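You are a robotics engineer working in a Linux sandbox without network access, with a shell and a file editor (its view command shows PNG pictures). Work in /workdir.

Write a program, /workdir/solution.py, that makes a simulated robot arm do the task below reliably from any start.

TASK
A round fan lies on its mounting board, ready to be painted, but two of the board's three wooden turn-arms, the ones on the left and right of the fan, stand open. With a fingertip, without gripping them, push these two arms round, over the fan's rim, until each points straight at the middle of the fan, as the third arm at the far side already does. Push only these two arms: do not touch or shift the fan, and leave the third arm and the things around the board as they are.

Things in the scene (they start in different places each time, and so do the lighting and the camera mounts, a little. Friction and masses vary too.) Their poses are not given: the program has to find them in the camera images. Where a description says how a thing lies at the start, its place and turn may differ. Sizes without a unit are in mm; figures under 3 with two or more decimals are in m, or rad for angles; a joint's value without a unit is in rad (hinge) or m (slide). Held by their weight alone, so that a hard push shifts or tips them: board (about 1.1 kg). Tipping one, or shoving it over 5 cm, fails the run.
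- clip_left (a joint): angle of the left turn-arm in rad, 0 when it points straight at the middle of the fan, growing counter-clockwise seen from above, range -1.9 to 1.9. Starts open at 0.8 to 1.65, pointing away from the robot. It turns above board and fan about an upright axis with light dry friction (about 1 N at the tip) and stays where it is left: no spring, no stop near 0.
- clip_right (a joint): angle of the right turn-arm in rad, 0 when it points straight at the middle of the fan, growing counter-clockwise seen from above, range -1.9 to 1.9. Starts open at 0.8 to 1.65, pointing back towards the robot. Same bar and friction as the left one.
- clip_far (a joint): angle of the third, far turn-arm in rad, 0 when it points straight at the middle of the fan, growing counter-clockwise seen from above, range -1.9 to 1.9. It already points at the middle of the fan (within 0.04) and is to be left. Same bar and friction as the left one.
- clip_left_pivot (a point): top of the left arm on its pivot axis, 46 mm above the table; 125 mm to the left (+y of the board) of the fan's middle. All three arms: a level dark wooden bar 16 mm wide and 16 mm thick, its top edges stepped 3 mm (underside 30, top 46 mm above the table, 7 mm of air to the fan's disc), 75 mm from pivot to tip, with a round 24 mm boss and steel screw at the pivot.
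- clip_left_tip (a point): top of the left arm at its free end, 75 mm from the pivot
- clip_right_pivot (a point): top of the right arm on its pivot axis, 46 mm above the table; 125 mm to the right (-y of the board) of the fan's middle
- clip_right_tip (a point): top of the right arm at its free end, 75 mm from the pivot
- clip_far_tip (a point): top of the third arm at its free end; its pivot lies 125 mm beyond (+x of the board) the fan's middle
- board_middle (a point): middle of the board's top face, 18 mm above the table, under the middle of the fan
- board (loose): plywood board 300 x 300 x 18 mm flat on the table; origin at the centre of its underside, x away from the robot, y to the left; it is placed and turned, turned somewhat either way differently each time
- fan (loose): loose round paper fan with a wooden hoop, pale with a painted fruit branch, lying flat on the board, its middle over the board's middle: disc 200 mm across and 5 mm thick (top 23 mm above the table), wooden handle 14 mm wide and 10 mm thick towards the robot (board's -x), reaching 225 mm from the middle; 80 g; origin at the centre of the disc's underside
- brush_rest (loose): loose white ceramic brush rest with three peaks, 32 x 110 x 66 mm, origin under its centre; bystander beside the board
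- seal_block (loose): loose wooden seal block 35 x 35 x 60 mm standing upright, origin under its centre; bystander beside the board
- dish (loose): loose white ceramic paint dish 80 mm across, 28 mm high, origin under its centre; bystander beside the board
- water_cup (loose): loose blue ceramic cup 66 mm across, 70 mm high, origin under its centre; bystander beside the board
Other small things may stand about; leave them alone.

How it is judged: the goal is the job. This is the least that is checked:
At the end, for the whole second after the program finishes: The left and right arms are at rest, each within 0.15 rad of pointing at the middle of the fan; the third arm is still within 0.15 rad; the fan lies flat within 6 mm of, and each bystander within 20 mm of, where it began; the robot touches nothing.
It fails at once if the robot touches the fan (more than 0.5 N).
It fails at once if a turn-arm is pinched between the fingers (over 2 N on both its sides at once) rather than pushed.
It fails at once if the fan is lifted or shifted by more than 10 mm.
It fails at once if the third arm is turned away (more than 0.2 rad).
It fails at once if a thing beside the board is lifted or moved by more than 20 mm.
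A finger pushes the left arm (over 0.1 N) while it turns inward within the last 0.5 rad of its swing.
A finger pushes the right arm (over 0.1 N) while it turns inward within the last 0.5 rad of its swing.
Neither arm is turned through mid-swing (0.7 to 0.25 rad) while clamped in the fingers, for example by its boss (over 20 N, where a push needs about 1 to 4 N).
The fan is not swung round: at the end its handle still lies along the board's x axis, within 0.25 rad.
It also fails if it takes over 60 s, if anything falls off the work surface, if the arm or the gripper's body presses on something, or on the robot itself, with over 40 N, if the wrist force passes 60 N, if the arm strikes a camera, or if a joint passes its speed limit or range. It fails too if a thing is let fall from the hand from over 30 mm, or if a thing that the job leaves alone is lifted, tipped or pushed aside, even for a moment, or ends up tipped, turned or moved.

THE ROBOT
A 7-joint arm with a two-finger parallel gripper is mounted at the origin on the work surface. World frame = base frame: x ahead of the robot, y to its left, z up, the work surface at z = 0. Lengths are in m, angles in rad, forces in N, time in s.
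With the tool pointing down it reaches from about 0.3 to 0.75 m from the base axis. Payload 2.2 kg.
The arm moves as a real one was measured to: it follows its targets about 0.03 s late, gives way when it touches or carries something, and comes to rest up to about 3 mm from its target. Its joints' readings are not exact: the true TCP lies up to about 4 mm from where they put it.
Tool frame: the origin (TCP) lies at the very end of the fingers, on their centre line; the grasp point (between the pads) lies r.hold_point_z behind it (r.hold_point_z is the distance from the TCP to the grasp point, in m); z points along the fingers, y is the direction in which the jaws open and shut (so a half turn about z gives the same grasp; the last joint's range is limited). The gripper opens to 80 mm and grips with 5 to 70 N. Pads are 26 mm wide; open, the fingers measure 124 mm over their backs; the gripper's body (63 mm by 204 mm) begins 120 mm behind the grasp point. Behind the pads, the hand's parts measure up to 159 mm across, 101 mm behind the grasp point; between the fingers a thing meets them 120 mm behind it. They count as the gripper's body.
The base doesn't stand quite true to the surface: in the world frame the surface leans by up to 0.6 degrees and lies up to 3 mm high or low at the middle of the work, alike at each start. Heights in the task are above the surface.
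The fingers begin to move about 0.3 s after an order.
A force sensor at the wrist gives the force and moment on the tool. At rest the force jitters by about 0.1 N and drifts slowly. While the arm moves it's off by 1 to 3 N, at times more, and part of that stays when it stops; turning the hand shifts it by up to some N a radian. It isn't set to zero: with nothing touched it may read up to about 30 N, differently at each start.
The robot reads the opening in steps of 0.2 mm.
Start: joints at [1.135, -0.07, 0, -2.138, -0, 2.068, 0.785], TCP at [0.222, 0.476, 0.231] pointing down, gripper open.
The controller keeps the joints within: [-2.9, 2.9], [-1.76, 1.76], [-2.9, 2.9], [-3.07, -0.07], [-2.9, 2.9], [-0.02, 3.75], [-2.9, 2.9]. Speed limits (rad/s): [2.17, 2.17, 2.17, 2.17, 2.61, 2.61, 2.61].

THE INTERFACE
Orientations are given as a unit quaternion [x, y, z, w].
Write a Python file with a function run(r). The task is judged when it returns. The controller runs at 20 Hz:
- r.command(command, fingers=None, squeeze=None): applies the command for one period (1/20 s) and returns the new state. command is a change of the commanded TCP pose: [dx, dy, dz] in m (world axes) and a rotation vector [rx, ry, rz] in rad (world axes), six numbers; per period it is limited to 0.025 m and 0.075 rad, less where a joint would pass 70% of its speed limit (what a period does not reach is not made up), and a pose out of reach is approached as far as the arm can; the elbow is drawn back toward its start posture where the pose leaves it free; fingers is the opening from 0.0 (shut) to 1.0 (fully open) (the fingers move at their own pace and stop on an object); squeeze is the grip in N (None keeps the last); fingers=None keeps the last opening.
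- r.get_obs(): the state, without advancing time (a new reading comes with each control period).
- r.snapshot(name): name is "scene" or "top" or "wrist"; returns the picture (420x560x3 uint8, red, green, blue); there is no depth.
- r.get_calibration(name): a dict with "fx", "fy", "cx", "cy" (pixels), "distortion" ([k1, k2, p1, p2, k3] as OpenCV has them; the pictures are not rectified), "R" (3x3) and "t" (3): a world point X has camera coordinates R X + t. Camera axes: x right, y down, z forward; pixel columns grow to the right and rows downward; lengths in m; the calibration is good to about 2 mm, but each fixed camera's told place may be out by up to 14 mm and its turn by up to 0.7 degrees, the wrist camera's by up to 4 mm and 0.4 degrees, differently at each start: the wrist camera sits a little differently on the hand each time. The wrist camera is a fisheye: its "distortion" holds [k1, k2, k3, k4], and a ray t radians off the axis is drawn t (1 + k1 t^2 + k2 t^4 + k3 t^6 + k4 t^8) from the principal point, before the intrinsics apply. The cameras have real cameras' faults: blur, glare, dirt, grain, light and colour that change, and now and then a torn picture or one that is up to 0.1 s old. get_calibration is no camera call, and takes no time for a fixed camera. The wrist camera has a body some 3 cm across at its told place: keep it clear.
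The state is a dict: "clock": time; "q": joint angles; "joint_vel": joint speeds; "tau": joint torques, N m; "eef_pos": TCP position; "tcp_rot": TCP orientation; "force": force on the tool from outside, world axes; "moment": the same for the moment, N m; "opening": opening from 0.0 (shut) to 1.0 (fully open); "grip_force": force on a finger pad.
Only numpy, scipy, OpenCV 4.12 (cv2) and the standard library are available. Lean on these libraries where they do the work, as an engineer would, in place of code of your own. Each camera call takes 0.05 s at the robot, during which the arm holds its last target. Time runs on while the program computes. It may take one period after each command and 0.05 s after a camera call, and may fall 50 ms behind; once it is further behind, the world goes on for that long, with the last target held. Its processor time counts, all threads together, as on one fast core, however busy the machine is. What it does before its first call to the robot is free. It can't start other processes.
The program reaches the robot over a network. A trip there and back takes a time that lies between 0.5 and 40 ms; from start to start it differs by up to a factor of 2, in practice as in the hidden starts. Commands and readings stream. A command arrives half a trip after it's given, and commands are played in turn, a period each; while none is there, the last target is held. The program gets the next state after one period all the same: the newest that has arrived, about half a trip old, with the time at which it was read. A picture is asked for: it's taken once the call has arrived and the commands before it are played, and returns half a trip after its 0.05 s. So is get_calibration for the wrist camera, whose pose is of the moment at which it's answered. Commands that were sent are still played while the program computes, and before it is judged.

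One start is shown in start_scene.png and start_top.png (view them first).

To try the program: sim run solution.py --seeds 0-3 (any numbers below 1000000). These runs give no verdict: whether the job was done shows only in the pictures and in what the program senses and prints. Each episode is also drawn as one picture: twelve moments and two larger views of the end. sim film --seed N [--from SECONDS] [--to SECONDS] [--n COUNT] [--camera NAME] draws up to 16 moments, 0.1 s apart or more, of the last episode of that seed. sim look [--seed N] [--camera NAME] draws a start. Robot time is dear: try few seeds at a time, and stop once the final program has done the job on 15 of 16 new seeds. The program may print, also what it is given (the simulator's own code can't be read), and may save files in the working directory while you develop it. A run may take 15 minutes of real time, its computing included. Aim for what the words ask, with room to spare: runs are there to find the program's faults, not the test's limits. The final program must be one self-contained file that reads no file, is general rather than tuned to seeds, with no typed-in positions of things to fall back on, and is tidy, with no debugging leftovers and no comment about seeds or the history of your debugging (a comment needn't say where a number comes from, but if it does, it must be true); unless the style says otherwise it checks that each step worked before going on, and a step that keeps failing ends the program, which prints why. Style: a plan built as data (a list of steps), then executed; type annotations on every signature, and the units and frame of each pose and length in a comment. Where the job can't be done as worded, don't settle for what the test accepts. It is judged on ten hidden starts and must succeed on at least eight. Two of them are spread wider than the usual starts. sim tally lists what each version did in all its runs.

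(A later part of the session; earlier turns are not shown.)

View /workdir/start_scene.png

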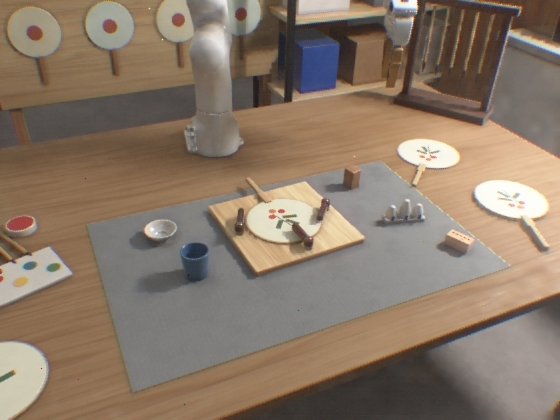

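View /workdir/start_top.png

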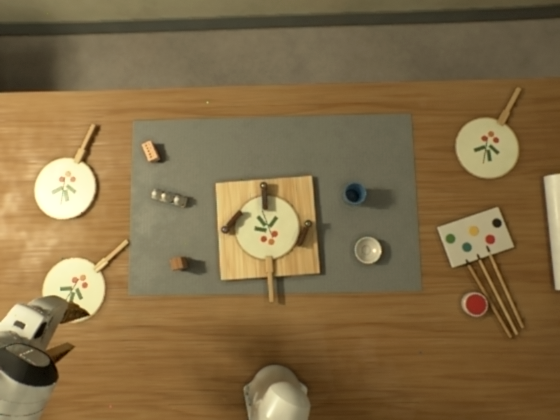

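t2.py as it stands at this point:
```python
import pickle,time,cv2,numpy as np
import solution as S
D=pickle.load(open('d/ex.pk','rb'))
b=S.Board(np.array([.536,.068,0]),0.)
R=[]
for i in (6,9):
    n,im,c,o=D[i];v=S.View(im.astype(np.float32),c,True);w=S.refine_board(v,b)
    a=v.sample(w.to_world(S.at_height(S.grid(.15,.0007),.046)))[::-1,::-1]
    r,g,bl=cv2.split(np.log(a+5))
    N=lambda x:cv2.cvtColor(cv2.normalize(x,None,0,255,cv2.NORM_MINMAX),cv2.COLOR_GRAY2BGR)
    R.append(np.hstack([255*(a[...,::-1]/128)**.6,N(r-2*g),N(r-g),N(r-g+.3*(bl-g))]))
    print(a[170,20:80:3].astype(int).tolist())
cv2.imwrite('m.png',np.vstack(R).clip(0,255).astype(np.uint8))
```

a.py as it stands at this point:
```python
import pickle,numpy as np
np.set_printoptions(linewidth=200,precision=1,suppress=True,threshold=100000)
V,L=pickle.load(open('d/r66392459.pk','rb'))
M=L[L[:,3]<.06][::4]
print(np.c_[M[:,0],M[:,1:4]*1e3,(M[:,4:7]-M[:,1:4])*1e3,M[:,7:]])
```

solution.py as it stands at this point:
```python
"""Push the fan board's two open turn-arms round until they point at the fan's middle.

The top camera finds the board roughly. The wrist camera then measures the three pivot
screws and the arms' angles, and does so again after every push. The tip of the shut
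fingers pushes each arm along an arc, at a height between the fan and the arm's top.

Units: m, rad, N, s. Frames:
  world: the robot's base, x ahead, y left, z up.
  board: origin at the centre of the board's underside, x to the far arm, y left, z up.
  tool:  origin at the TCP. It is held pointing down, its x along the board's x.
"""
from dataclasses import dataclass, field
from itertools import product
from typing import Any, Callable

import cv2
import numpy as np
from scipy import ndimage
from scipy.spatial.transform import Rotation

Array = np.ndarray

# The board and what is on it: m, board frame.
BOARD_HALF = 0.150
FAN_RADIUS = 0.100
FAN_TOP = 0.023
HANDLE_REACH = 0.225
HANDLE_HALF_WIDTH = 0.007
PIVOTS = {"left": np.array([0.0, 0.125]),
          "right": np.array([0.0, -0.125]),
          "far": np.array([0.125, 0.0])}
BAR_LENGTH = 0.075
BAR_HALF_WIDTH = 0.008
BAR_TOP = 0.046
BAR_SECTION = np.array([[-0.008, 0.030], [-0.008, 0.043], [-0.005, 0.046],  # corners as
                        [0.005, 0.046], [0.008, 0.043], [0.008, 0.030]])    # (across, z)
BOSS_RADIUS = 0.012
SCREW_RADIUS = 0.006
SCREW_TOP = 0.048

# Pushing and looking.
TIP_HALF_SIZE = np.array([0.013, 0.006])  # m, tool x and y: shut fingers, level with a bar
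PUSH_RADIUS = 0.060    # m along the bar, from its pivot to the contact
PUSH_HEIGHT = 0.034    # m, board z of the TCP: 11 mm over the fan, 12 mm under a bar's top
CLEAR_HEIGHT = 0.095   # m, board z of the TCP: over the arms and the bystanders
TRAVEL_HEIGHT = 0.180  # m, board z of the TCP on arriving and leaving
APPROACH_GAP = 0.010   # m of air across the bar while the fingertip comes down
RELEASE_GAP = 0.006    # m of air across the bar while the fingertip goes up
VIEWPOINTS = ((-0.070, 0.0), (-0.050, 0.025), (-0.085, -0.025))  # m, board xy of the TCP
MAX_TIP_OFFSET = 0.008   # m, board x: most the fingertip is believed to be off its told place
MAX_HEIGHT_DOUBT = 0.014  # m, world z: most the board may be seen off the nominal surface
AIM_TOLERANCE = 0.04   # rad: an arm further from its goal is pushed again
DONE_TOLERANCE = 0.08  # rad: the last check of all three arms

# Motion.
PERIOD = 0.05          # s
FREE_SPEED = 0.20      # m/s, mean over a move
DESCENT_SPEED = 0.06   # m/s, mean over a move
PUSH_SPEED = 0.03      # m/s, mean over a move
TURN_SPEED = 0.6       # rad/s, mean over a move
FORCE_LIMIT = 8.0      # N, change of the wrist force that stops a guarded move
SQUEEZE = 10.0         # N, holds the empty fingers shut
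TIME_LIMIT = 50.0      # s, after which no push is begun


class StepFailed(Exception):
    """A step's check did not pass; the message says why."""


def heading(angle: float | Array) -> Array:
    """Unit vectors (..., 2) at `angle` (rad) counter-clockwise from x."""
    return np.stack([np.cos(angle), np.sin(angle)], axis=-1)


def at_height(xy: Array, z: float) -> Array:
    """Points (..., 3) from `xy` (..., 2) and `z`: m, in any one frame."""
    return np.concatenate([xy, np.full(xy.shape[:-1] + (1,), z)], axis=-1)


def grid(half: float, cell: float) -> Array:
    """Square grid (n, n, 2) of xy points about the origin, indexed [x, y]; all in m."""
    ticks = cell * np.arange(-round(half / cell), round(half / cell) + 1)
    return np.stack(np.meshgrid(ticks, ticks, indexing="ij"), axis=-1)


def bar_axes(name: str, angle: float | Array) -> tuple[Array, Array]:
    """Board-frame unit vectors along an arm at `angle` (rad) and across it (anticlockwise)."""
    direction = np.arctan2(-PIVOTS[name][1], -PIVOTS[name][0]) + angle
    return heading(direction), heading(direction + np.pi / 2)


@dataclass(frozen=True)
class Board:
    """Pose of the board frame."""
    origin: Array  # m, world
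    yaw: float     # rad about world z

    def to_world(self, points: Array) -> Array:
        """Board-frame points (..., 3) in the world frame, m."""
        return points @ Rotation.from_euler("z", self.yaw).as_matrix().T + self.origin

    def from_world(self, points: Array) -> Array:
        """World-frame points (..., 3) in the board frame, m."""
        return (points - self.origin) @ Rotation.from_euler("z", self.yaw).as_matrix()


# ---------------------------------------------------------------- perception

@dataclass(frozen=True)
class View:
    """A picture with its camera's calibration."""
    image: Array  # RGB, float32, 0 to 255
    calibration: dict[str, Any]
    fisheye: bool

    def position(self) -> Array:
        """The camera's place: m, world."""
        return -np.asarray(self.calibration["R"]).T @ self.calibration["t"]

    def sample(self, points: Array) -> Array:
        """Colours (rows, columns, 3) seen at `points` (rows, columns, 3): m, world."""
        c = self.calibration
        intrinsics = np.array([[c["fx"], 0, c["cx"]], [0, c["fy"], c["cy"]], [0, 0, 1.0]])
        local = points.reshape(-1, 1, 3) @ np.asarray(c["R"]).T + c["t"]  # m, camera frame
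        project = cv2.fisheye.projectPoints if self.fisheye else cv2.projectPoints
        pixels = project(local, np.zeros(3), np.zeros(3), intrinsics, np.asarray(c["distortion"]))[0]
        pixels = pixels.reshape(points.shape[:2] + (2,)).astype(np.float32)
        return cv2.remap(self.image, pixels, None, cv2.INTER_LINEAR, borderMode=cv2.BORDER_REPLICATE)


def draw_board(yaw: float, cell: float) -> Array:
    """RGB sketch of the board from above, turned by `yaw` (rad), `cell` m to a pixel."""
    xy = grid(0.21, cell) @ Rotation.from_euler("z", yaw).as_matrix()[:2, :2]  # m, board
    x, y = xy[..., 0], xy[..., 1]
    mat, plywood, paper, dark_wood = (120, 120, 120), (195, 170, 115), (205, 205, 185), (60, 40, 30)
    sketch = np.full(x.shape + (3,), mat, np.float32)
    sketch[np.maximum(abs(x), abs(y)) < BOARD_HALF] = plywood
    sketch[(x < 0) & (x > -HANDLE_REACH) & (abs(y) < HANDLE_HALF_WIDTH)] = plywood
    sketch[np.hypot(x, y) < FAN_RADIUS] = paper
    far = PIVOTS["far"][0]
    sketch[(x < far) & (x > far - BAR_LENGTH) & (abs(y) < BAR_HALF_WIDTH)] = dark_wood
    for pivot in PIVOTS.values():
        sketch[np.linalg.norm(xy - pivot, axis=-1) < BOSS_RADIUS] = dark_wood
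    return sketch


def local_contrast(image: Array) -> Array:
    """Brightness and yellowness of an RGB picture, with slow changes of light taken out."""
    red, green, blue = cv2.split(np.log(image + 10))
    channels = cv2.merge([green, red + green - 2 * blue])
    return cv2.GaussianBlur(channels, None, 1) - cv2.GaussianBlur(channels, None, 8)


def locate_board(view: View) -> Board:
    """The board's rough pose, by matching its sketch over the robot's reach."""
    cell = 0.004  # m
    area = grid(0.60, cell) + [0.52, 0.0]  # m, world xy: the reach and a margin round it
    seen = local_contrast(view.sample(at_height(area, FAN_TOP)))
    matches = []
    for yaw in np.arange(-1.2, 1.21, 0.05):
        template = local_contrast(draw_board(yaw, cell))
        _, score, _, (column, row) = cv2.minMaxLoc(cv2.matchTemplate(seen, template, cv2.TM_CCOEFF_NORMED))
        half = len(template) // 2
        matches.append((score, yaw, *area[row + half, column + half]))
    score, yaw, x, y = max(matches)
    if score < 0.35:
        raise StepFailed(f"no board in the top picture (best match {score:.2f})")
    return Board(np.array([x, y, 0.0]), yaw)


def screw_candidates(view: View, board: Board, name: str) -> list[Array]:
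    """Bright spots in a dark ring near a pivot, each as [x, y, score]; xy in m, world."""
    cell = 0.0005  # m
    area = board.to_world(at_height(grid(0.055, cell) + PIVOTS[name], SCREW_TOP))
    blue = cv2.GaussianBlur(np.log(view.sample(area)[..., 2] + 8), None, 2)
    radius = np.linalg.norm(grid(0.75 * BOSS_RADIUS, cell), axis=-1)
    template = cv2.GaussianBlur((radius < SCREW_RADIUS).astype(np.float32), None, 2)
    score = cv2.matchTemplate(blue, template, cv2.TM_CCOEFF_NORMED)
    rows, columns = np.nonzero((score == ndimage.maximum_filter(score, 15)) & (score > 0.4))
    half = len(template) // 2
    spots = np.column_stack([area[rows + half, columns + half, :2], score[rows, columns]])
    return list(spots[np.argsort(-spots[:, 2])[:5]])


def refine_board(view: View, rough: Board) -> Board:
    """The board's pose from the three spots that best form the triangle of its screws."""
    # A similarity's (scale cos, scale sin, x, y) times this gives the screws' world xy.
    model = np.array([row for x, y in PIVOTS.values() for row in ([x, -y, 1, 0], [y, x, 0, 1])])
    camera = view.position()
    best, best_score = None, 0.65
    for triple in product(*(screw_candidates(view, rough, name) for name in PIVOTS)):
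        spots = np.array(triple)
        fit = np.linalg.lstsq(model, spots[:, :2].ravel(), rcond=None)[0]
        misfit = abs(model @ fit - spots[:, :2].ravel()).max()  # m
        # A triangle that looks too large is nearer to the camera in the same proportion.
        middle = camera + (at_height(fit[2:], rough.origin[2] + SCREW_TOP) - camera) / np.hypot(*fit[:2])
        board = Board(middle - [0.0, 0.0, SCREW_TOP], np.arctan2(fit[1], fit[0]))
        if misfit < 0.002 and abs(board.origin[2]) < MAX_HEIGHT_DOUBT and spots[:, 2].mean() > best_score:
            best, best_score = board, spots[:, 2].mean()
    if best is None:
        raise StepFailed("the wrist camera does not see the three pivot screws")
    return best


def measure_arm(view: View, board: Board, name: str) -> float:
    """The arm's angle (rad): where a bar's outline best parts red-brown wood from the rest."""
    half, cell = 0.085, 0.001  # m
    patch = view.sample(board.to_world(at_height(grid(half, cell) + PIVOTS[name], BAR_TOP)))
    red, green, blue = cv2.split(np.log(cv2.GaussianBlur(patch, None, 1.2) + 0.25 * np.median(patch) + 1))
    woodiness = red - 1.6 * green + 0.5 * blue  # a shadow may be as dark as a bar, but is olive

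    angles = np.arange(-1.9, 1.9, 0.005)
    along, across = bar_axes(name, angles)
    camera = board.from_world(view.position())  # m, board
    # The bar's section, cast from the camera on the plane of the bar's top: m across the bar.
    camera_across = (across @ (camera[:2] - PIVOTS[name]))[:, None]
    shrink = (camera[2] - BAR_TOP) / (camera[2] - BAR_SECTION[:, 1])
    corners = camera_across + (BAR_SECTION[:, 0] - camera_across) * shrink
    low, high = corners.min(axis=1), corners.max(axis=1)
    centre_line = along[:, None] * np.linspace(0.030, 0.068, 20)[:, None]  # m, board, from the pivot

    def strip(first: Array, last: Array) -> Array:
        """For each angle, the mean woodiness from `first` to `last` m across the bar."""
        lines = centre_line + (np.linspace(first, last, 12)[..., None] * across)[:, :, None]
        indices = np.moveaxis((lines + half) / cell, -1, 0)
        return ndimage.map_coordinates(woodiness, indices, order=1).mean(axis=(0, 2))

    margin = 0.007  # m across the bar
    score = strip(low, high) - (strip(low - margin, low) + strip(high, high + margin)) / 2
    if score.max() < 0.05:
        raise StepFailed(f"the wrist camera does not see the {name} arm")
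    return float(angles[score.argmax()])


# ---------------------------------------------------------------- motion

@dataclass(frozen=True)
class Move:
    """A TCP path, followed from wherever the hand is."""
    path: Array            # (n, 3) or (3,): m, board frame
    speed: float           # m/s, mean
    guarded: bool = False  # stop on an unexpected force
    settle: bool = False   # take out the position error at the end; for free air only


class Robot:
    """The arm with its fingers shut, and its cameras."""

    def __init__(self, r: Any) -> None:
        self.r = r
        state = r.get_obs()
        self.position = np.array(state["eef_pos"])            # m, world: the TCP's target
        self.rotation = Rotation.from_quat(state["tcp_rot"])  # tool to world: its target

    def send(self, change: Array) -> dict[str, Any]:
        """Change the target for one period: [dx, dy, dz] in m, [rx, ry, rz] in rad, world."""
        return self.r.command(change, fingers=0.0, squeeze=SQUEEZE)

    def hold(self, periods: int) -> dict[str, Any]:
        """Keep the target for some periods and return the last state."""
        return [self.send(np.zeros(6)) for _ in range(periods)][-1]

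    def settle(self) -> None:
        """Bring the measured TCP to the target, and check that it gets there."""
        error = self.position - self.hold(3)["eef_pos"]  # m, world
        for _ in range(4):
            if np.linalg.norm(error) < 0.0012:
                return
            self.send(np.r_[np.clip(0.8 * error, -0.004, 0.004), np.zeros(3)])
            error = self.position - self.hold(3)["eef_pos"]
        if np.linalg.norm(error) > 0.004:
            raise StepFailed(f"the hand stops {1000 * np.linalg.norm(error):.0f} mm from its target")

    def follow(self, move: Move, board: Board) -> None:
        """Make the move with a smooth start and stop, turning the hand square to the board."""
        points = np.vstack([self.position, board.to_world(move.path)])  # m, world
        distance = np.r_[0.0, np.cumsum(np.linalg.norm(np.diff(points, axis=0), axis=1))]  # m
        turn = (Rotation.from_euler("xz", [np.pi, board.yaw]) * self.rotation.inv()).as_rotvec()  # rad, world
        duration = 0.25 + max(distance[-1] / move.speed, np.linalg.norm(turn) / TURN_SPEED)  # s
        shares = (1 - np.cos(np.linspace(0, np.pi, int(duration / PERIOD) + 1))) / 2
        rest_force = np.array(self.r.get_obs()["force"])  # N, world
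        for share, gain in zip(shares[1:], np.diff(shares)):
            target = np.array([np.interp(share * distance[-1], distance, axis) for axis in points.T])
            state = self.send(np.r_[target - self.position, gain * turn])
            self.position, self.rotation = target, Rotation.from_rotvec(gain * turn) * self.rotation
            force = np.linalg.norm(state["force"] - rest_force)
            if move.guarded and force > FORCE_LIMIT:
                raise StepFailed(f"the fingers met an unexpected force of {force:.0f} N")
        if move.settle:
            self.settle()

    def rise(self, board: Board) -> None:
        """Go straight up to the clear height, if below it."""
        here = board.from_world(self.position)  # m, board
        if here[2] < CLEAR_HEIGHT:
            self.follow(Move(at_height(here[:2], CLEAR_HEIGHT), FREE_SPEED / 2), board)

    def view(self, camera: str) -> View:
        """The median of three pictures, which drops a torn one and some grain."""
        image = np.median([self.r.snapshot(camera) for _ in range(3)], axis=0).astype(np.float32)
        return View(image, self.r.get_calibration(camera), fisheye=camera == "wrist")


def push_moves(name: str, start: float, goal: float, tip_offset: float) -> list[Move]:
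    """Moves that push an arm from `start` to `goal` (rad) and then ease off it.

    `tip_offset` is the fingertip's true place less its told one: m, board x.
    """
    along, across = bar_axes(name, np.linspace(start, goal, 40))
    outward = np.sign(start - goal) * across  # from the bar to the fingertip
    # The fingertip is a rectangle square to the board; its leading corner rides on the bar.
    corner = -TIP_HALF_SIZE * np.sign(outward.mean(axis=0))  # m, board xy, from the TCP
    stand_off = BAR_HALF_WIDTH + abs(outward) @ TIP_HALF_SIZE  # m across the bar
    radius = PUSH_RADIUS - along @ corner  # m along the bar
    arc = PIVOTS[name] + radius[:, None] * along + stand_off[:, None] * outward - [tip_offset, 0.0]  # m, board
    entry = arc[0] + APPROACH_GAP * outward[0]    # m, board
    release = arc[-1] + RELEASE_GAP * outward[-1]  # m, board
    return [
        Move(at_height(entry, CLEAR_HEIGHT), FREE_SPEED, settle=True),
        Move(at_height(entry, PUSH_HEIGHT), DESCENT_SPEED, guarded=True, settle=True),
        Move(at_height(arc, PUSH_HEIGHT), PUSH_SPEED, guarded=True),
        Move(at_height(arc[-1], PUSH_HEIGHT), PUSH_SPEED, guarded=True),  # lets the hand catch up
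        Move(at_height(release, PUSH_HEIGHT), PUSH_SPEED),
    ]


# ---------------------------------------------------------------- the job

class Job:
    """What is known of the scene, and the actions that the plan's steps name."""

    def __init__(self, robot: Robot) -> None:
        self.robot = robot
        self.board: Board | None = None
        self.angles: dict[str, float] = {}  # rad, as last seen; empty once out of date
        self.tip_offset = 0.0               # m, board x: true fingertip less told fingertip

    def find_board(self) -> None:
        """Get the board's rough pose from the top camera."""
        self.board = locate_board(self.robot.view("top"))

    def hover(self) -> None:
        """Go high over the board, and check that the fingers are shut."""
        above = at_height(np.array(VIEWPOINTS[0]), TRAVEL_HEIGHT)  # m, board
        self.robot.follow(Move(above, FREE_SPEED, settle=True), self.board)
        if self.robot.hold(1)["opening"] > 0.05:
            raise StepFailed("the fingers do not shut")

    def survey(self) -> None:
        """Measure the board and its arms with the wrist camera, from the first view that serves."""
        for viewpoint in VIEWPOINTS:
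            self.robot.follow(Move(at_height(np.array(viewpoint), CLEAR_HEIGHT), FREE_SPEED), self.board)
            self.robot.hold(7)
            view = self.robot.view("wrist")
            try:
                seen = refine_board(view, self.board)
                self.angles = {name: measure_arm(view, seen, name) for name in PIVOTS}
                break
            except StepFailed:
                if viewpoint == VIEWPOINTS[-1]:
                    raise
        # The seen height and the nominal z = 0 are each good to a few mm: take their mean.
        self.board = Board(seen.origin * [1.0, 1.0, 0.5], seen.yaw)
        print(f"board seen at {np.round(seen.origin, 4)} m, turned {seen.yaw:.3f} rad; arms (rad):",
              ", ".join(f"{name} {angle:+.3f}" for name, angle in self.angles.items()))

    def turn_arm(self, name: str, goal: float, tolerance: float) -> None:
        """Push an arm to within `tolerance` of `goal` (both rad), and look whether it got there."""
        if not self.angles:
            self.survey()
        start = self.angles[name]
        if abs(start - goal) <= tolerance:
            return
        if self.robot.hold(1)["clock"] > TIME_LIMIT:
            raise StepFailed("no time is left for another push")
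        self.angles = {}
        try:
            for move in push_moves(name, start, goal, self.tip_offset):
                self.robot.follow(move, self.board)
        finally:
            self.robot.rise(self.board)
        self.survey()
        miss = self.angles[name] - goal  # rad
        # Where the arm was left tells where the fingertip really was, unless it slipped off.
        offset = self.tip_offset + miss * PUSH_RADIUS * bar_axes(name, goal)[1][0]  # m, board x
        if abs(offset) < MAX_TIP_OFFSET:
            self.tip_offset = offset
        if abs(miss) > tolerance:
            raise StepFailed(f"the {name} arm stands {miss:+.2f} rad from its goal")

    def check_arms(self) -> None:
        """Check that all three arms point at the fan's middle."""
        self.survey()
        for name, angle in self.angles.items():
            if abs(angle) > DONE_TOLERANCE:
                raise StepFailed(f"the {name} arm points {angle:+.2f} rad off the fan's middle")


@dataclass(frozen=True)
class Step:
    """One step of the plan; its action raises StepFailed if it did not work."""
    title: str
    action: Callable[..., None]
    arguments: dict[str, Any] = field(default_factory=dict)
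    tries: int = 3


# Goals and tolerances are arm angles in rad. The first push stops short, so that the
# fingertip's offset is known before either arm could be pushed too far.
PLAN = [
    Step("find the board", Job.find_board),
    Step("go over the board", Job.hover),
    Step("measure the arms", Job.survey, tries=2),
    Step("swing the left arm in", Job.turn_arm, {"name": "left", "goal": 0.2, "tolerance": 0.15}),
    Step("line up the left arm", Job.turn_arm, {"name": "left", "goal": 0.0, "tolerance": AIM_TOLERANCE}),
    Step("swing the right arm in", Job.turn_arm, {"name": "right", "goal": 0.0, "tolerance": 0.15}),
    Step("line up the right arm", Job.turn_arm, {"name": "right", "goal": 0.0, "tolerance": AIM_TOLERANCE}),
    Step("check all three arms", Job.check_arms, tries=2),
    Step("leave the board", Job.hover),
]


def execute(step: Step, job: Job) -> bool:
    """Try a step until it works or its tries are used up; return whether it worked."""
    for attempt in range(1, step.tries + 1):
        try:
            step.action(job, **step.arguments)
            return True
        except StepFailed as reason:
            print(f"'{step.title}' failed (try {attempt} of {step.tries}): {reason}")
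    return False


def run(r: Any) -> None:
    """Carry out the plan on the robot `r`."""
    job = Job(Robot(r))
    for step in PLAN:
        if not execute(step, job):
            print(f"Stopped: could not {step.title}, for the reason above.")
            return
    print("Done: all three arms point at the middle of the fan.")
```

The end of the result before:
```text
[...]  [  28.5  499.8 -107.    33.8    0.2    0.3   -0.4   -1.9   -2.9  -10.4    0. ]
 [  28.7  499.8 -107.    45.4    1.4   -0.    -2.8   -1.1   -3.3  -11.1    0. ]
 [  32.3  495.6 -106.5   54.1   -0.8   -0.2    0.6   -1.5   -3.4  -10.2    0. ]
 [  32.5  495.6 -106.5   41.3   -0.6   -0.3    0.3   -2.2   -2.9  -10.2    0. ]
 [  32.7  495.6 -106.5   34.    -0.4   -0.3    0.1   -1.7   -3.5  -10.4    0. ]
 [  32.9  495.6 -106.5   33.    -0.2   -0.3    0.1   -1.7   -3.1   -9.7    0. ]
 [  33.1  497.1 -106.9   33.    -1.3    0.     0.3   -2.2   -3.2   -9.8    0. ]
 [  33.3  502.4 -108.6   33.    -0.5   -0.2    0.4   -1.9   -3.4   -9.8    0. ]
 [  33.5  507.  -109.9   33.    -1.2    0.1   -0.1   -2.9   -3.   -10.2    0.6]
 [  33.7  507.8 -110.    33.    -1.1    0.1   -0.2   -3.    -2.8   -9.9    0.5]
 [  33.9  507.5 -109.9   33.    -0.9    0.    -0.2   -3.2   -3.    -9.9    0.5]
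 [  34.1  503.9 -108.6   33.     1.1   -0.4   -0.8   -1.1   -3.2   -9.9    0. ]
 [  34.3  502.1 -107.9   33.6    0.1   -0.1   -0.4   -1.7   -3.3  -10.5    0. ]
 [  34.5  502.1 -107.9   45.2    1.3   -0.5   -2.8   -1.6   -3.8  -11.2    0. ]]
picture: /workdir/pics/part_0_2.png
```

```bash
cd /workdir; python3 - <<'E'
s=open('solution.py').read()
l='''    Step("line up the left arm", Job.turn_arm, {"name": "left", "goal": 0.0, "tolerance": AIM_TOLERANCE}),\n'''
s=s.replace(l,'').replace('    Step("line up the right',l+'    Step("line up the right')
s=s.replace('"goal": 0.2, "tolerance": 0.15','"goal": 0.12, "tolerance": 0.12').replace('"goal": 0.0, "tolerance": 0.15','"goal": 0.0, "tolerance": 0.12')
s=s.replace('TIME_LIMIT = 50.0','TIME_LIMIT = 47.0')
s=s.replace('{np.round(seen.origin, 4)} m,','{np.round(1000 * seen.origin, 1)} mm,')
open('solution.py','w').write(s)
E
cat > touch.txt <<'E'

PLAN[3].arguments['goal']=-0.2
_run0=run
def run(r):
    job=Job(Robot(r))
    for step in PLAN[:-1]:
        if not execute(step,job): return
    R=job.robot;b=job.board
    for xy in ([.1,.11],[-.1,-.11]):
        xy=np.array(xy)
        R.follow(Move(at_height(xy,CLEAR_HEIGHT),.25),b);R.follow(Move(at_height(xy,.025),.08),b)
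        f0=R.hold(4)['force'][2]
        for i in range(40):
            o=R.send(np.r_[0,0,-.0004,0,0,0]);R.position=R.position-[0,0,.0004]
            if o['force'][2]-f0>1.8: break
        print('board top felt at (should be 18 mm)',1000*b.from_world(o['eef_pos'])[2],i)
        R.rise(b)
E
cat solution.py touch.txt rec.txt > dev.py; for s in 0 4 6; do sim run dev.py --seeds $s; done
```

```text
seed 0: ran (49.82 s, 1.05 s of it while the program computed)
  peaks (forces smoothed over 0.04 s; joint_speed as a share of its limit): {'wrist_N': 2.96, 'joint_speed': 0.49}
  printed:
    board seen at [ 5.135e+02 -1.178e+02 -5.000e-01] mm, turned -0.370 rad; arms (rad): left +1.665, right +1.630, far +0.030
    board seen at [ 5.137e+02 -1.177e+02 -4.000e-01] mm, turned -0.371 rad; arms (rad): left -0.215, right +1.625, far +0.035
    board seen at [ 5.138e+02 -1.175e+02 -5.000e-01] mm, turned -0.371 rad; arms (rad): left -0.220, right +0.050, far +0.035
    board seen at [ 5.136e+02 -1.178e+02 -5.000e-01] mm, turned -0.370 rad; arms (rad): left +0.010, right +0.050, far +0.030
    board seen at [ 513.7 -117.6   -0.6] mm, turned -0.371 rad; arms (rad): left +0.010, right +0.020, far +0.030
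    board seen at [ 513.8 -117.7   -1. ] mm, turned -0.371 rad; arms (rad): left +0.005, right +0.020, far +0.035
    board top felt at (should be 18 mm) 17.418535976857054 22
    board top felt at (should be 18 mm) 15.978429894317248 26
    81058187
seed 0 drawn, picture: /workdir/pics/film_4_0.png
1 run
seed 4: ran (48.0 s, 0.97 s of it while the program computed)
  peaks (forces smoothed over 0.04 s; joint_speed as a share of its limit): {'wrist_N': 2.55, 'joint_speed': 0.64}
  printed:
    board seen at [599.5   1.3  -4. ] mm, turned -0.571 rad; arms (rad): left +1.215, right +1.640, far +0.010
    board seen at [599.3   1.2  -4.1] mm, turned -0.569 rad; arms (rad): left -0.160, right +1.635, far +0.005
    board seen at [599.3   1.2  -3.9] mm, turned -0.569 rad; arms (rad): left -0.160, right +0.055, far +0.005
    board seen at [599.4   1.4  -4.4] mm, turned -0.570 rad; arms (rad): left +0.010, right +0.050, far +0.005
    board seen at [599.4   1.2  -4.5] mm, turned -0.570 rad; arms (rad): left +0.005, right +0.010, far +0.005
    board seen at [599.4   1.2  -4.1] mm, turned -0.570 rad; arms (rad): left +0.005, right +0.010, far +0.005
    board top felt at (should be 18 mm) 19.82545232423347 15
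    board top felt at (should be 18 mm) 18.583639468759497 19
    69568001
seed 4 drawn, picture: /workdir/pics/film_5_4.png
1 run
seed 6: ran (24.49 s, 0.88 s of it while the program computed)
  peaks (forces smoothed over 0.04 s; joint_speed as a share of its limit): {'wrist_N': 2.29, 'joint_speed': 0.29}
  printed:
    board seen at [492.7 -32.9   1.2] mm, turned 0.166 rad; arms (rad): left +0.900, right +1.535, far -0.015
    'swing the left arm in' failed (try 1 of 3): the wrist camera does not see the left arm
    'swing the left arm in' failed (try 2 of 3): the wrist camera does not see the left arm
    'swing the left arm in' failed (try 3 of 3): the wrist camera does not see the left arm
    63933029
seed 6 drawn, picture: /workdir/pics/film_6_6.png
1 run
```

```bash
cd /workdir; cat > t2.py <<'E'
import pickle,time,cv2,numpy as np
import solution as S
R=[]
for f,i in (('63933029',1),('63933029',2),('81058187',-1),('69568001',-1)):
    V,L=pickle.load(open(f'd/r{f}.pk','rb'))
    b=S.locate_board(S.View(V[0][1].astype(np.float32),V[0][2],False))
    n,im,c,o=V[i];v=S.View(im.astype(np.float32),c,True);w=S.refine_board(v,b)
    a=v.sample(w.to_world(S.at_height(S.grid(.15,.0007),.046)))[::-1,::-1]
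    r,g,bl=cv2.split(np.log(cv2.GaussianBlur(a,None,1.7)+.25*np.median(a)+1))
    N=lambda x:cv2.cvtColor(cv2.normalize(x,None,0,255,cv2.NORM_MINMAX),cv2.COLOR_GRAY2BGR)
    R.append(np.hstack([a[...,::-1]*1.5,N(r-2*g),N(r-g),N(r-1.6*g+.5*bl)]))
cv2.imwrite('m.png',np.vstack(R).clip(0,255).astype(np.uint8))
E
python3 t2.py
```

View /workdir/m.png

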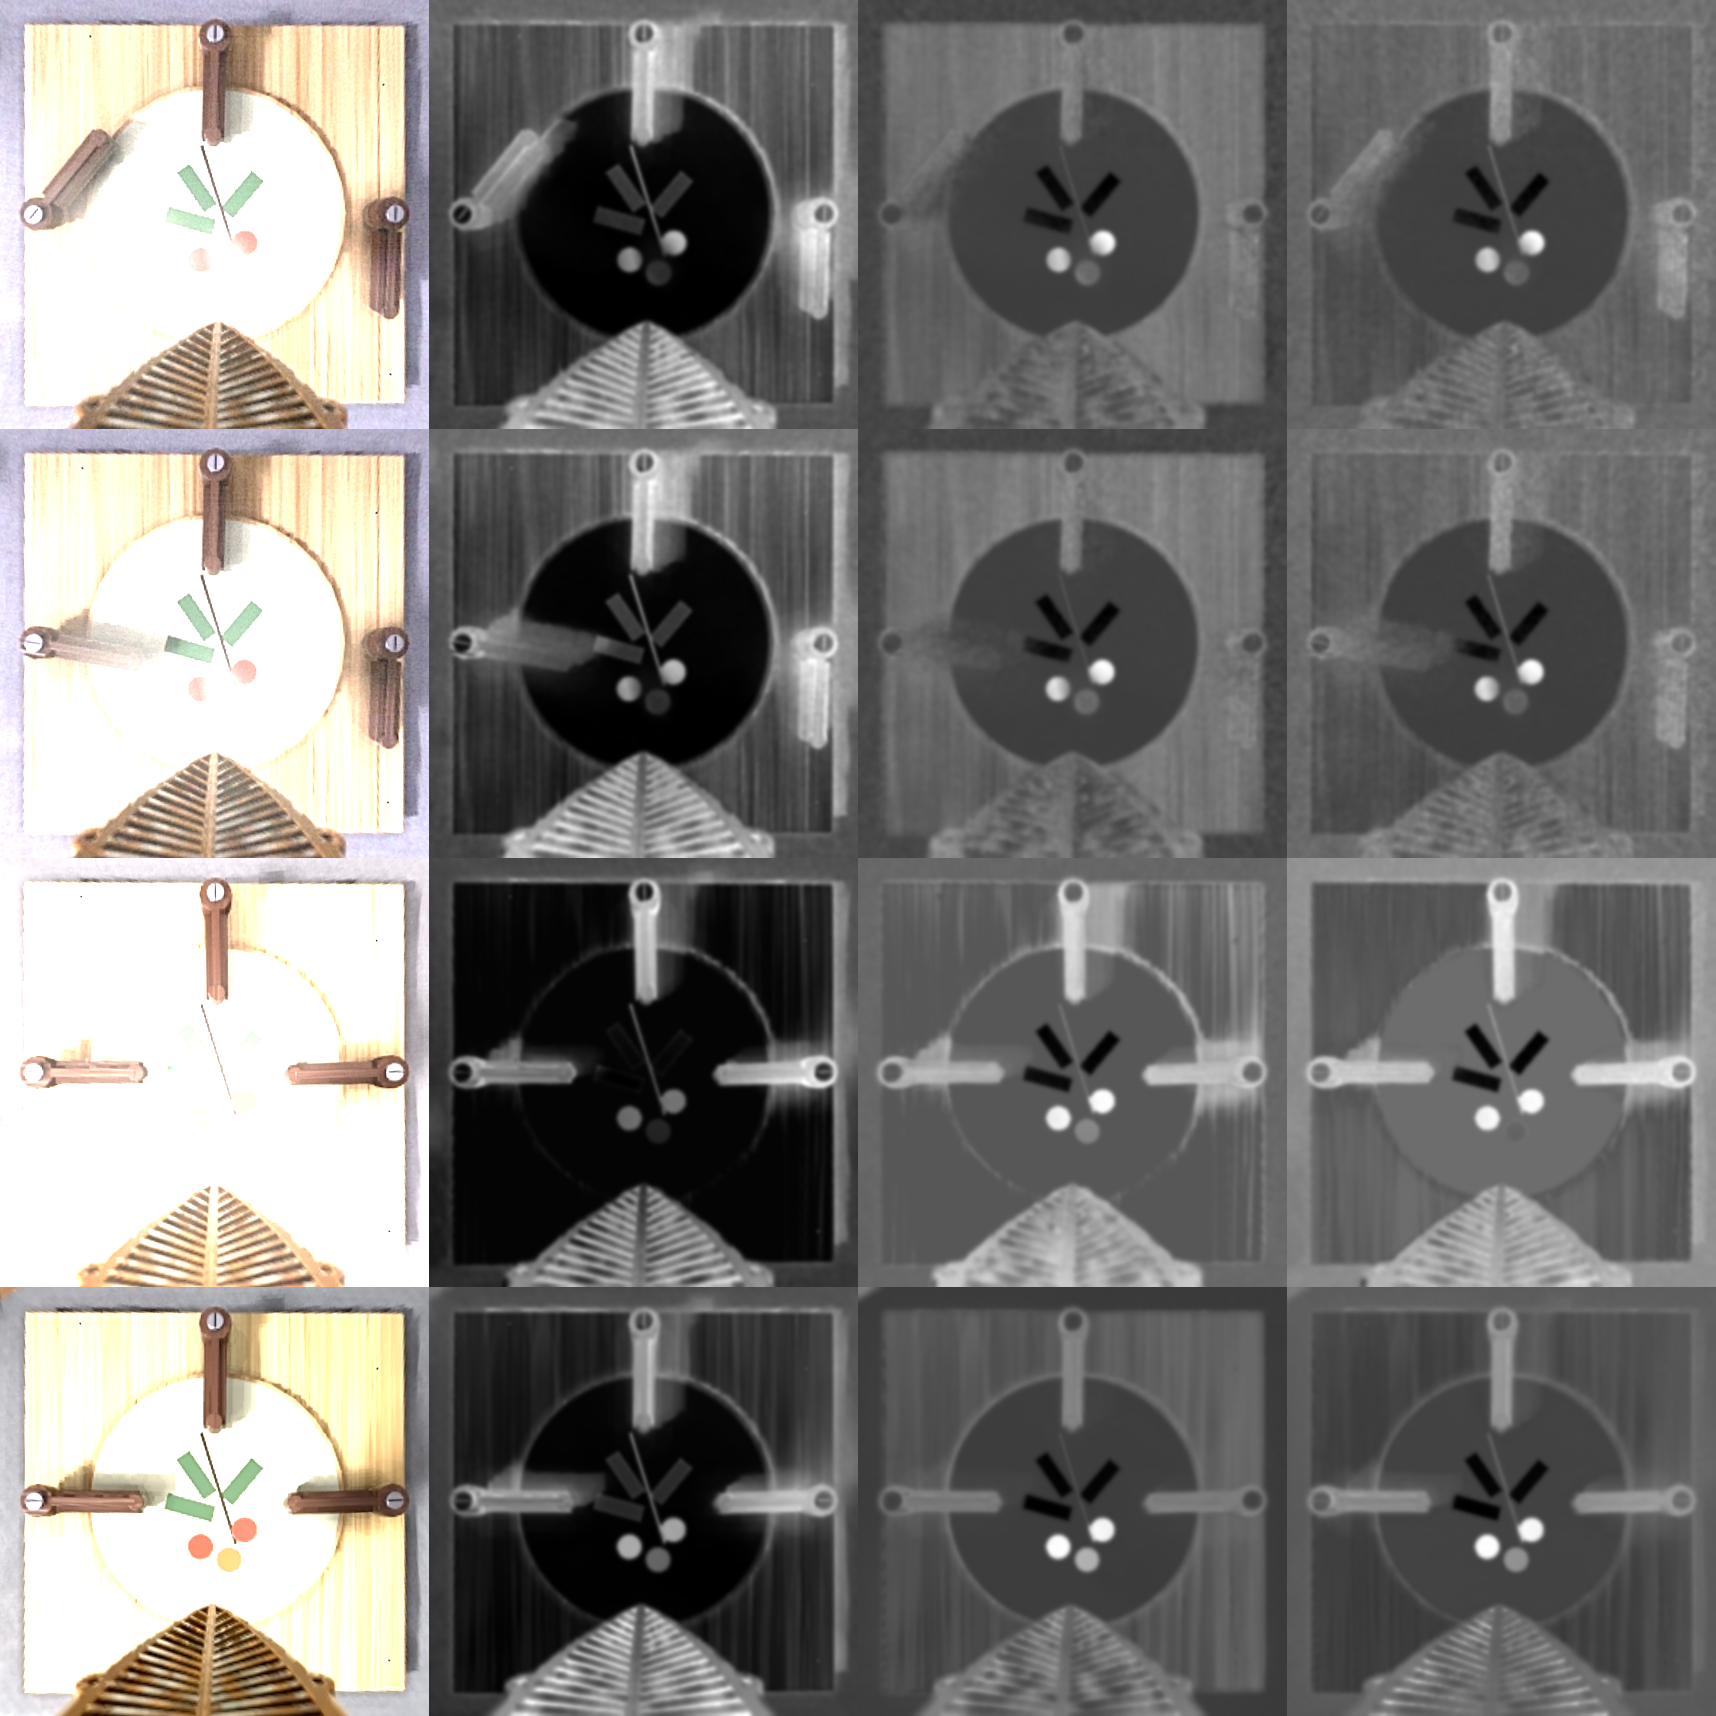

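```bash
cd /workdir; python3 - <<'E'
s=open('solution.py').read()
s=s.replace('''name: str) -> float:
    """The arm's angle (rad): where a bar's outline best parts red-brown wood from the rest."""''','''name: str) -> Sighting:
    """The angle at which a bar's outline best parts red-brown wood from the rest."""''')
s=s.replace('''    if score.max() < 0.05:
        raise StepFailed(f"the wrist camera does not see the {name} arm")
    return float(angles[score.argmax()])''','''    return Sighting(float(score.max()), float(angles[score.argmax()]))''')
s=s.replace('''def draw_board''','''@dataclass(frozen=True, order=True)
class Sighting:
    """An arm as seen in one view; the clearer sighting is the greater."""
    contrast: float  # of the bar against what lies beside it
    angle: float     # rad, counter-clockwise from pointing at the fan's middle


def draw_board''')
open('solution.py','w').write(s)
E
cat > t4.py <<'E'
import pickle,glob,cv2,numpy as np,os,sys
import solution as S
for f in sorted(glob.glob('d/r*.pk'),key=os.path.getmtime)[int(sys.argv[1]):]:
    V,L=pickle.load(open(f,'rb'));print(f)
    b=S.locate_board(S.View(V[0][1].astype(np.float32),V[0][2],False))
    for n,im,c,o in V[1:7]:
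        v=S.View(im.astype(np.float32),c,True)
        try:w=S.refine_board(v,b)
        except S.StepFailed as e: print(e);continue
        print(np.round(w.from_world(o['eef_pos'])[:2],3),np.round(w.origin*1e3,1).tolist(),['%.3f %+.3f'%tuple(vars(S.measure_arm(v,w,k)).values()) for k in S.PIVOTS],[np.round([s[2] for s in S.screw_candidates(v,b,k)[:2]],2).tolist() for k in S.PIVOTS])
cv2.imwrite('m.png',np.hstack([cv2.resize(v[1][10:300,130:420,::-1],None,fx=2,fy=2) for v in V[2:5]]))
E
python3 t4.py 0
```

View /workdir/m.png

```text
d/r92704972.pk
[-0.077  0.012] [543.7, 56.0, -0.7] ['0.254 +1.245', '0.298 +1.055', '0.205 -0.000'] [[0.87, 0.59], [0.87, 0.71], [0.9, 0.64]]
[-0.072  0.   ] [543.6, 56.2, -0.3] ['0.255 +0.190', '0.298 +1.060', '0.178 +0.010'] [[0.85, 0.64], [0.89, 0.74], [0.9, 0.67]]
[-0.071 -0.   ] [543.6, 56.2, -0.3] ['0.258 -0.025', '0.307 +1.045', '0.187 -0.000'] [[0.86, 0.63], [0.89, 0.8], [0.9, 0.68]]
[-0.07  0.  ] [543.6, 56.2, -0.3] ['0.249 -0.025', '0.317 +0.025', '0.183 +0.005'] [[0.86, 0.64], [0.88, 0.71], [0.91, 0.68]]
[-0.07  0.  ] [543.6, 56.4, -0.7] ['0.249 -0.030', '0.322 +0.025', '0.184 +0.005'] [[0.86, 0.63], [0.88, 0.75], [0.91, 0.68]]
d/r66392459.pk
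[-0.055  0.007] [547.9, -49.2, -2.1] ['0.063 +1.230', '0.079 +1.390', '0.119 -0.025'] [[0.93, 0.59], [0.96, 0.59], [0.85, 0.68]]
[-0.072 -0.   ] [547.9, -48.8, -1.6] ['0.090 +0.170', '0.098 +1.395', '0.121 -0.020'] [[0.93, 0.7], [0.96, 0.73], [0.85, 0.63]]
[-0.072 -0.   ] [547.9, -48.8, -1.6] ['0.128 +0.010', '0.039 +1.395', '0.102 -0.025'] [[0.89, 0.66], [0.95, 0.64], [0.86, 0.66]]
[-0.05   0.026] [547.8, -49.1, -1.8] ['0.158 -0.000', '0.137 +1.390', '0.168 -0.020'] [[0.86, 0.58], [0.96, 0.53], [0.87, 0.68]]
[-0.07  0.  ] [547.9, -48.8, -1.6] ['0.084 +0.005', '0.114 +0.045', '0.117 -0.020'] [[0.93, 0.65], [0.97, 0.69], [0.86, 0.68]]
[-0.07  0.  ] [547.9, -49.0, -2.0] ['0.084 +0.005', '0.113 -0.005', '0.117 -0.025'] [[0.93, 0.65], [0.97, 0.73], [0.87, 0.64]]
d/r81058187.pk
[-0.059  0.004] [513.5, -117.8, -0.5] ['0.109 +1.665', '0.140 +1.630', '0.168 +0.030'] [[0.82, 0.55], [0.95, 0.55], [0.92, 0.52]]
[-0.072  0.   ] [513.7, -117.8, -0.6] ['0.149 -0.220', '0.116 +1.625', '0.158 +0.030'] [[0.79, 0.63], [0.96, 0.51], [0.93, 0.55]]
[-0.07 -0.  ] [513.7, -117.8, -0.6] ['0.120 -0.220', '0.157 +0.050', '0.133 +0.030'] [[0.84, 0.58], [0.94, 0.57], [0.92, 0.59]]
[-0.071 -0.001] [513.7, -117.8, -0.6] ['0.120 +0.005', '0.151 +0.050', '0.172 +0.030'] [[0.85, 0.63], [0.94, 0.58], [0.91, 0.56]]
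[-0.071  0.001] [513.7, -117.8, -0.6] ['0.118 +0.010', '0.152 +0.015', '0.175 +0.030'] [[0.83, 0.57], [0.94, 0.58], [0.91, 0.54]]
[-0.071  0.001] [513.8, -117.6, -1.0] ['0.117 +0.005', '0.151 +0.015', '0.174 +0.030'] [[0.84, 0.57], [0.94, 0.56], [0.92, 0.56]]
d/r69568001.pk
[-0.079 -0.004] [599.5, 1.3, -4.0] ['0.174 +1.215', '0.144 +1.640', '0.223 +0.010'] [[0.73, 0.67], [0.92, 0.53], [0.82, 0.63]]
[-0.071 -0.   ] [599.1, 1.3, -3.9] ['0.162 -0.155', '0.144 +1.635', '0.223 +0.005'] [[0.74, 0.66], [0.91, 0.63], [0.85, 0.63]]
[-0.07  0.  ] [599.1, 1.3, -3.9] ['0.164 -0.155', '0.203 +0.050', '0.222 +0.005'] [[0.73, 0.66], [0.91, 0.59], [0.84, 0.61]]
[-0.07  -0.001] [599.3, 1.3, -4.0] ['0.173 +0.010', '0.201 +0.050', '0.219 +0.005'] [[0.78, 0.65], [0.92, 0.58], [0.86, 0.61]]
[-0.071  0.001] [599.4, 1.1, -4.1] ['0.171 +0.005', '0.201 +0.010', '0.221 +0.005'] [[0.74, 0.69], [0.91, 0.61], [0.85, 0.66]]
[-0.071  0.001] [599.3, 1.3, -4.0] ['0.171 +0.005', '0.200 +0.010', '0.220 +0.005'] [[0.75, 0.7], [0.91, 0.58], [0.86, 0.64]]
d/r63933029.pk
[-0.07  -0.001] [492.7, -32.9, 1.2] ['0.062 +0.900', '0.084 +1.535', '0.142 -0.015'] [[0.87, 0.62], [0.93, 0.54], [0.84, 0.67]]
[-0.071  0.001] [492.8, -33.0, 1.4] ['0.029 -0.170', '0.074 +1.520', '0.137 -0.015'] [[0.85, 0.55], [0.92, 0.55], [0.88, 0.61]]
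[-0.05   0.025] [492.5, -32.8, 1.6] ['0.040 -0.185', '0.057 +1.535', '0.131 -0.010'] [[0.86, 0.6], [0.91, 0.62], [0.93, 0.59]]
[-0.086 -0.025] [492.6, -32.8, 1.8] ['0.049 -0.155', '0.071 +1.530', '0.138 -0.020'] [[0.8, 0.63], [0.93, 0.6], [0.8, 0.65]]
[-0.071 -0.   ] [493.0, -32.9, 1.3] ['0.031 -0.180', '0.058 +1.535', '0.123 -0.020'] [[0.83, 0.66], [0.93, 0.53], [0.88, 0.62]]
[-0.05   0.025] [492.6, -33.1, 1.7] ['0.043 -0.180', '0.059 +1.530', '0.125 -0.015'] [[0.87, 0.58], [0.9, 0.65], [0.92, 0.6]]
```

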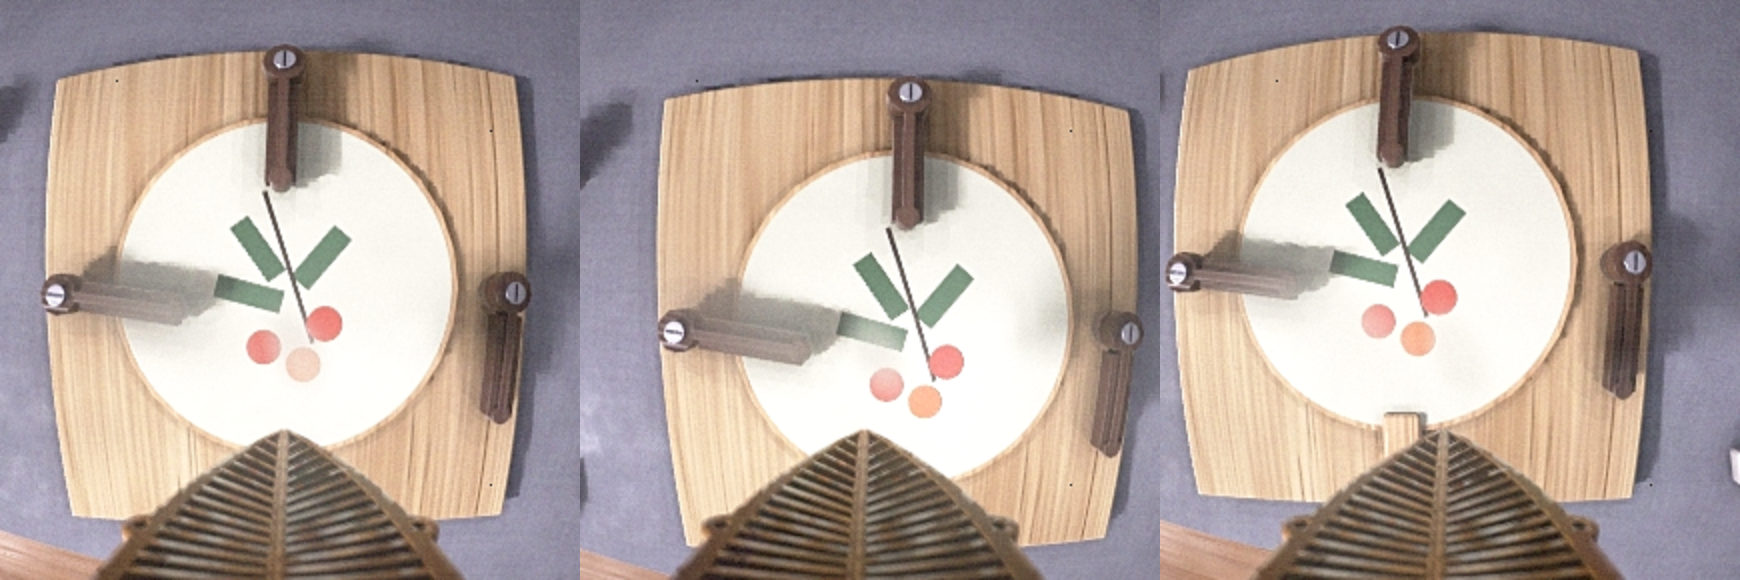

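```bash
cd /workdir; python3 - <<'E'
s=open('solution.py').read()
def rep(a,b):
    global s
    assert s.count(a)==1,a
    s=s.replace(a,b)
rep("(-0.050, 0.025), (-0.085, -0.025))  # m, board xy of the TCP","""(-0.035, 0.050), (-0.115, -0.040))  # m, board xy of the TCP
CLEAR_CONTRAST = 0.06  # a fainter arm is also looked at from the other viewpoints
MIN_CONTRAST = 0.02    # a fainter arm counts as not seen""")
rep("TIME_LIMIT = 47.0","TIME_LIMIT = 43.0")
a=s.index("    def survey(");b=s.index("    def turn_arm")
s=s[:a]+'''    def survey(self, wanted: tuple[str, ...] = tuple(PIVOTS)) -> None:
        """Measure the board and the `wanted` arms, from more viewpoints if glare hides one."""
        seen = None
        best = {name: Sighting(0.0, 0.0) for name in wanted}
        for _ in VIEWPOINTS:
            self.robot.follow(Move(at_height(np.array(self.viewpoints[0]), CLEAR_HEIGHT), FREE_SPEED), self.board)
            self.robot.hold(7)
            view = self.robot.view("wrist")
            board = refine_board(view, self.board)
            if board is not None:
                seen = board
                best = {name: max(best[name], measure_arm(view, board, name)) for name in wanted}
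                if min(best.values()).contrast >= CLEAR_CONTRAST:
                    break
            self.viewpoints.rotate(-1)
        if seen is None:
            raise StepFailed("the wrist camera does not see the three pivot screws")
        # The seen height and the nominal z = 0 are each good to a few mm: take their mean.
        self.board = Board(seen.origin * [1.0, 1.0, 0.5], seen.yaw)
        for name, sighting in best.items():
            if sighting.contrast < MIN_CONTRAST:
                raise StepFailed(f"the wrist camera does not see the {name} arm")
            self.angles[name] = sighting.angle
        print("board at ({:.4f}, {:.4f}, {:.4f}) m, turned {:+.3f} rad;".format(*seen.origin, seen.yaw),
              ", ".join(f"{name} arm {self.angles[name]:+.3f}" for name in wanted))

'''+s[b:]
rep('''        if not self.angles:
            self.survey()''','''        if name not in self.angles:
            self.survey((name,))''')
rep("        self.angles = {}\n","        del self.angles[name]\n")
rep("        self.survey()\n        miss","        self.survey((name,))\n        miss")
rep("# rad, as last seen; empty once out of date\n","# rad; an arm is missing from a push until seen again\n")
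rep("true fingertip less told fingertip\n","true fingertip less told fingertip\n        self.viewpoints = deque(VIEWPOINTS)  # m, board xy; the one that last served is first\n")
rep("from dataclasses","from collections import deque\nfrom dataclasses")
rep('''rough: Board) -> Board:
    """The board's pose from the three spots that best form the triangle of its screws."""''','''rough: Board) -> Board | None:
    """The board's pose from the three spots that best form its screws' triangle, if any do."""''')
rep('''    if best is None:
        raise StepFailed("the wrist camera does not see the three pivot screws")
''','')
rep("Job.check_arms, tries=2","Job.check_arms, tries=1")
open('solution.py','w').write(s)
E
cat solution.py rec.txt > dev.py; sim run dev.py --seeds 6-9
```

```text
seed 6: ran (49.35 s, 0.82 s of it while the program computed)
  peaks (forces smoothed over 0.04 s; joint_speed as a share of its limit): {'wrist_N': 1.93, 'joint_speed': 0.33}
  printed:
    board at (0.4927, -0.0329, 0.0012) m, turned +0.166 rad; left arm +0.900, right arm +1.535, far arm -0.015
    board at (0.4927, -0.0333, 0.0013) m, turned +0.166 rad; left arm +0.145
    board at (0.4930, -0.0330, 0.0008) m, turned +0.165 rad; right arm +0.090
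    board at (0.4927, -0.0326, 0.0019) m, turned +0.166 rad; left arm +0.120
    'line up the left arm' failed (try 1 of 3): the left arm stands +0.12 rad from its goal
    board at (0.4926, -0.0324, 0.0015) m, turned +0.166 rad; left arm -0.030
    board at (0.4929, -0.0326, 0.0015) m, turned +0.165 rad; right arm +0.035
    board at (0.4928, -0.0324, 0.0013) m, turned +0.166 rad; left arm -0.035, right arm +0.035, far arm -0.025
    Done: all three arms point at the middle of the fan.
    63933029
seed 7: ran (33.12 s, 0.73 s of it while the program computed)
  peaks (forces smoothed over 0.04 s; joint_speed as a share of its limit): {'wrist_N': 2.11, 'joint_speed': 0.49}
  printed:
    board at (0.5878, -0.0151, -0.0001) m, turned -0.449 rad; left arm +1.190, right arm +1.595, far arm +0.025
    board at (0.5878, -0.0152, -0.0004) m, turned -0.448 rad; left arm +0.130
    board at (0.5877, -0.0149, -0.0001) m, turned -0.448 rad; right arm +0.040
    board at (0.5879, -0.0151, -0.0005) m, turned -0.449 rad; left arm +0.035
    board at (0.5878, -0.0149, -0.0001) m, turned -0.450 rad; left arm +0.040, right arm +0.040, far arm +0.025
    Done: all three arms point at the middle of the fan.
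    76371104
seed 8: ran (50.63 s, 0.82 s of it while the program computed)
  peaks (forces smoothed over 0.04 s; joint_speed as a share of its limit): {'wrist_N': 2.04, 'joint_speed': 0.36}
  printed:
    board at (0.5805, 0.0249, 0.0001) m, turned +0.100 rad; left arm +1.130, right arm +1.155, far arm +0.025
    board at (0.5804, 0.0248, -0.0002) m, turned +0.098 rad; left arm +0.125
    board at (0.5804, 0.0249, -0.0001) m, turned +0.099 rad; right arm +0.060
    board at (0.5802, 0.0251, 0.0001) m, turned +0.099 rad; left arm +0.070
    'line up the left arm' failed (try 1 of 3): the left arm stands +0.07 rad from its goal
    board at (0.5802, 0.0247, 0.0000) m, turned +0.100 rad; left arm -0.005
    board at (0.5804, 0.0249, -0.0001) m, turned +0.099 rad; right arm +0.060
    'line up the right arm' failed (try 1 of 3): the right arm stands +0.06 rad from its goal
    board at (0.5802, 0.0251, 0.0001) m, turned +0.099 rad; right arm -0.000
    board at (0.5802, 0.0247, 0.0000) m, turned +0.100 rad; left arm -0.000, right arm -0.000, far arm +0.020
    Done: all three arms point at the middle of the fan.
    55434276
seed 9: ran (51.34 s, 0.86 s of it while the program computed)
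  peaks (forces smoothed over 0.04 s; joint_speed as a share of its limit): {'wrist_N': 2.11, 'joint_speed': 0.35}
  printed:
    board at (0.5867, -0.0302, 0.0006) m, turned +0.450 rad; left arm +1.415, right arm +1.275, far arm +0.050
    board at (0.5867, -0.0298, 0.0005) m, turned +0.449 rad; left arm +0.150
    board at (0.5868, -0.0300, 0.0008) m, turned +0.450 rad; right arm +0.070
    board at (0.5869, -0.0299, 0.0007) m, turned +0.450 rad; left arm +0.055
    'line up the left arm' failed (try 1 of 3): the left arm stands +0.05 rad from its goal
    board at (0.5869, -0.0299, 0.0003) m, turned +0.450 rad; left arm +0.015
    board at (0.5870, -0.0299, 0.0004) m, turned +0.450 rad; right arm +0.050
    'line up the right arm' failed (try 1 of 3): the right arm stands +0.05 rad from its goal
    board at (0.5869, -0.0299, 0.0003) m, turned +0.448 rad; right arm +0.010
    board at (0.5868, -0.0300, 0.0005) m, turned +0.450 rad; left arm +0.020, right arm +0.005, far arm +0.045
    Done: all three arms point at the middle of the fan.
    18388975
seed 6 drawn, picture: /workdir/pics/film_10_6.png
seed 7 drawn, picture: /workdir/pics/film_10_7.png
seed 8 drawn, picture: /workdir/pics/film_10_8.png
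seed 9 drawn, picture: /workdir/pics/film_10_9.png
4 run
```

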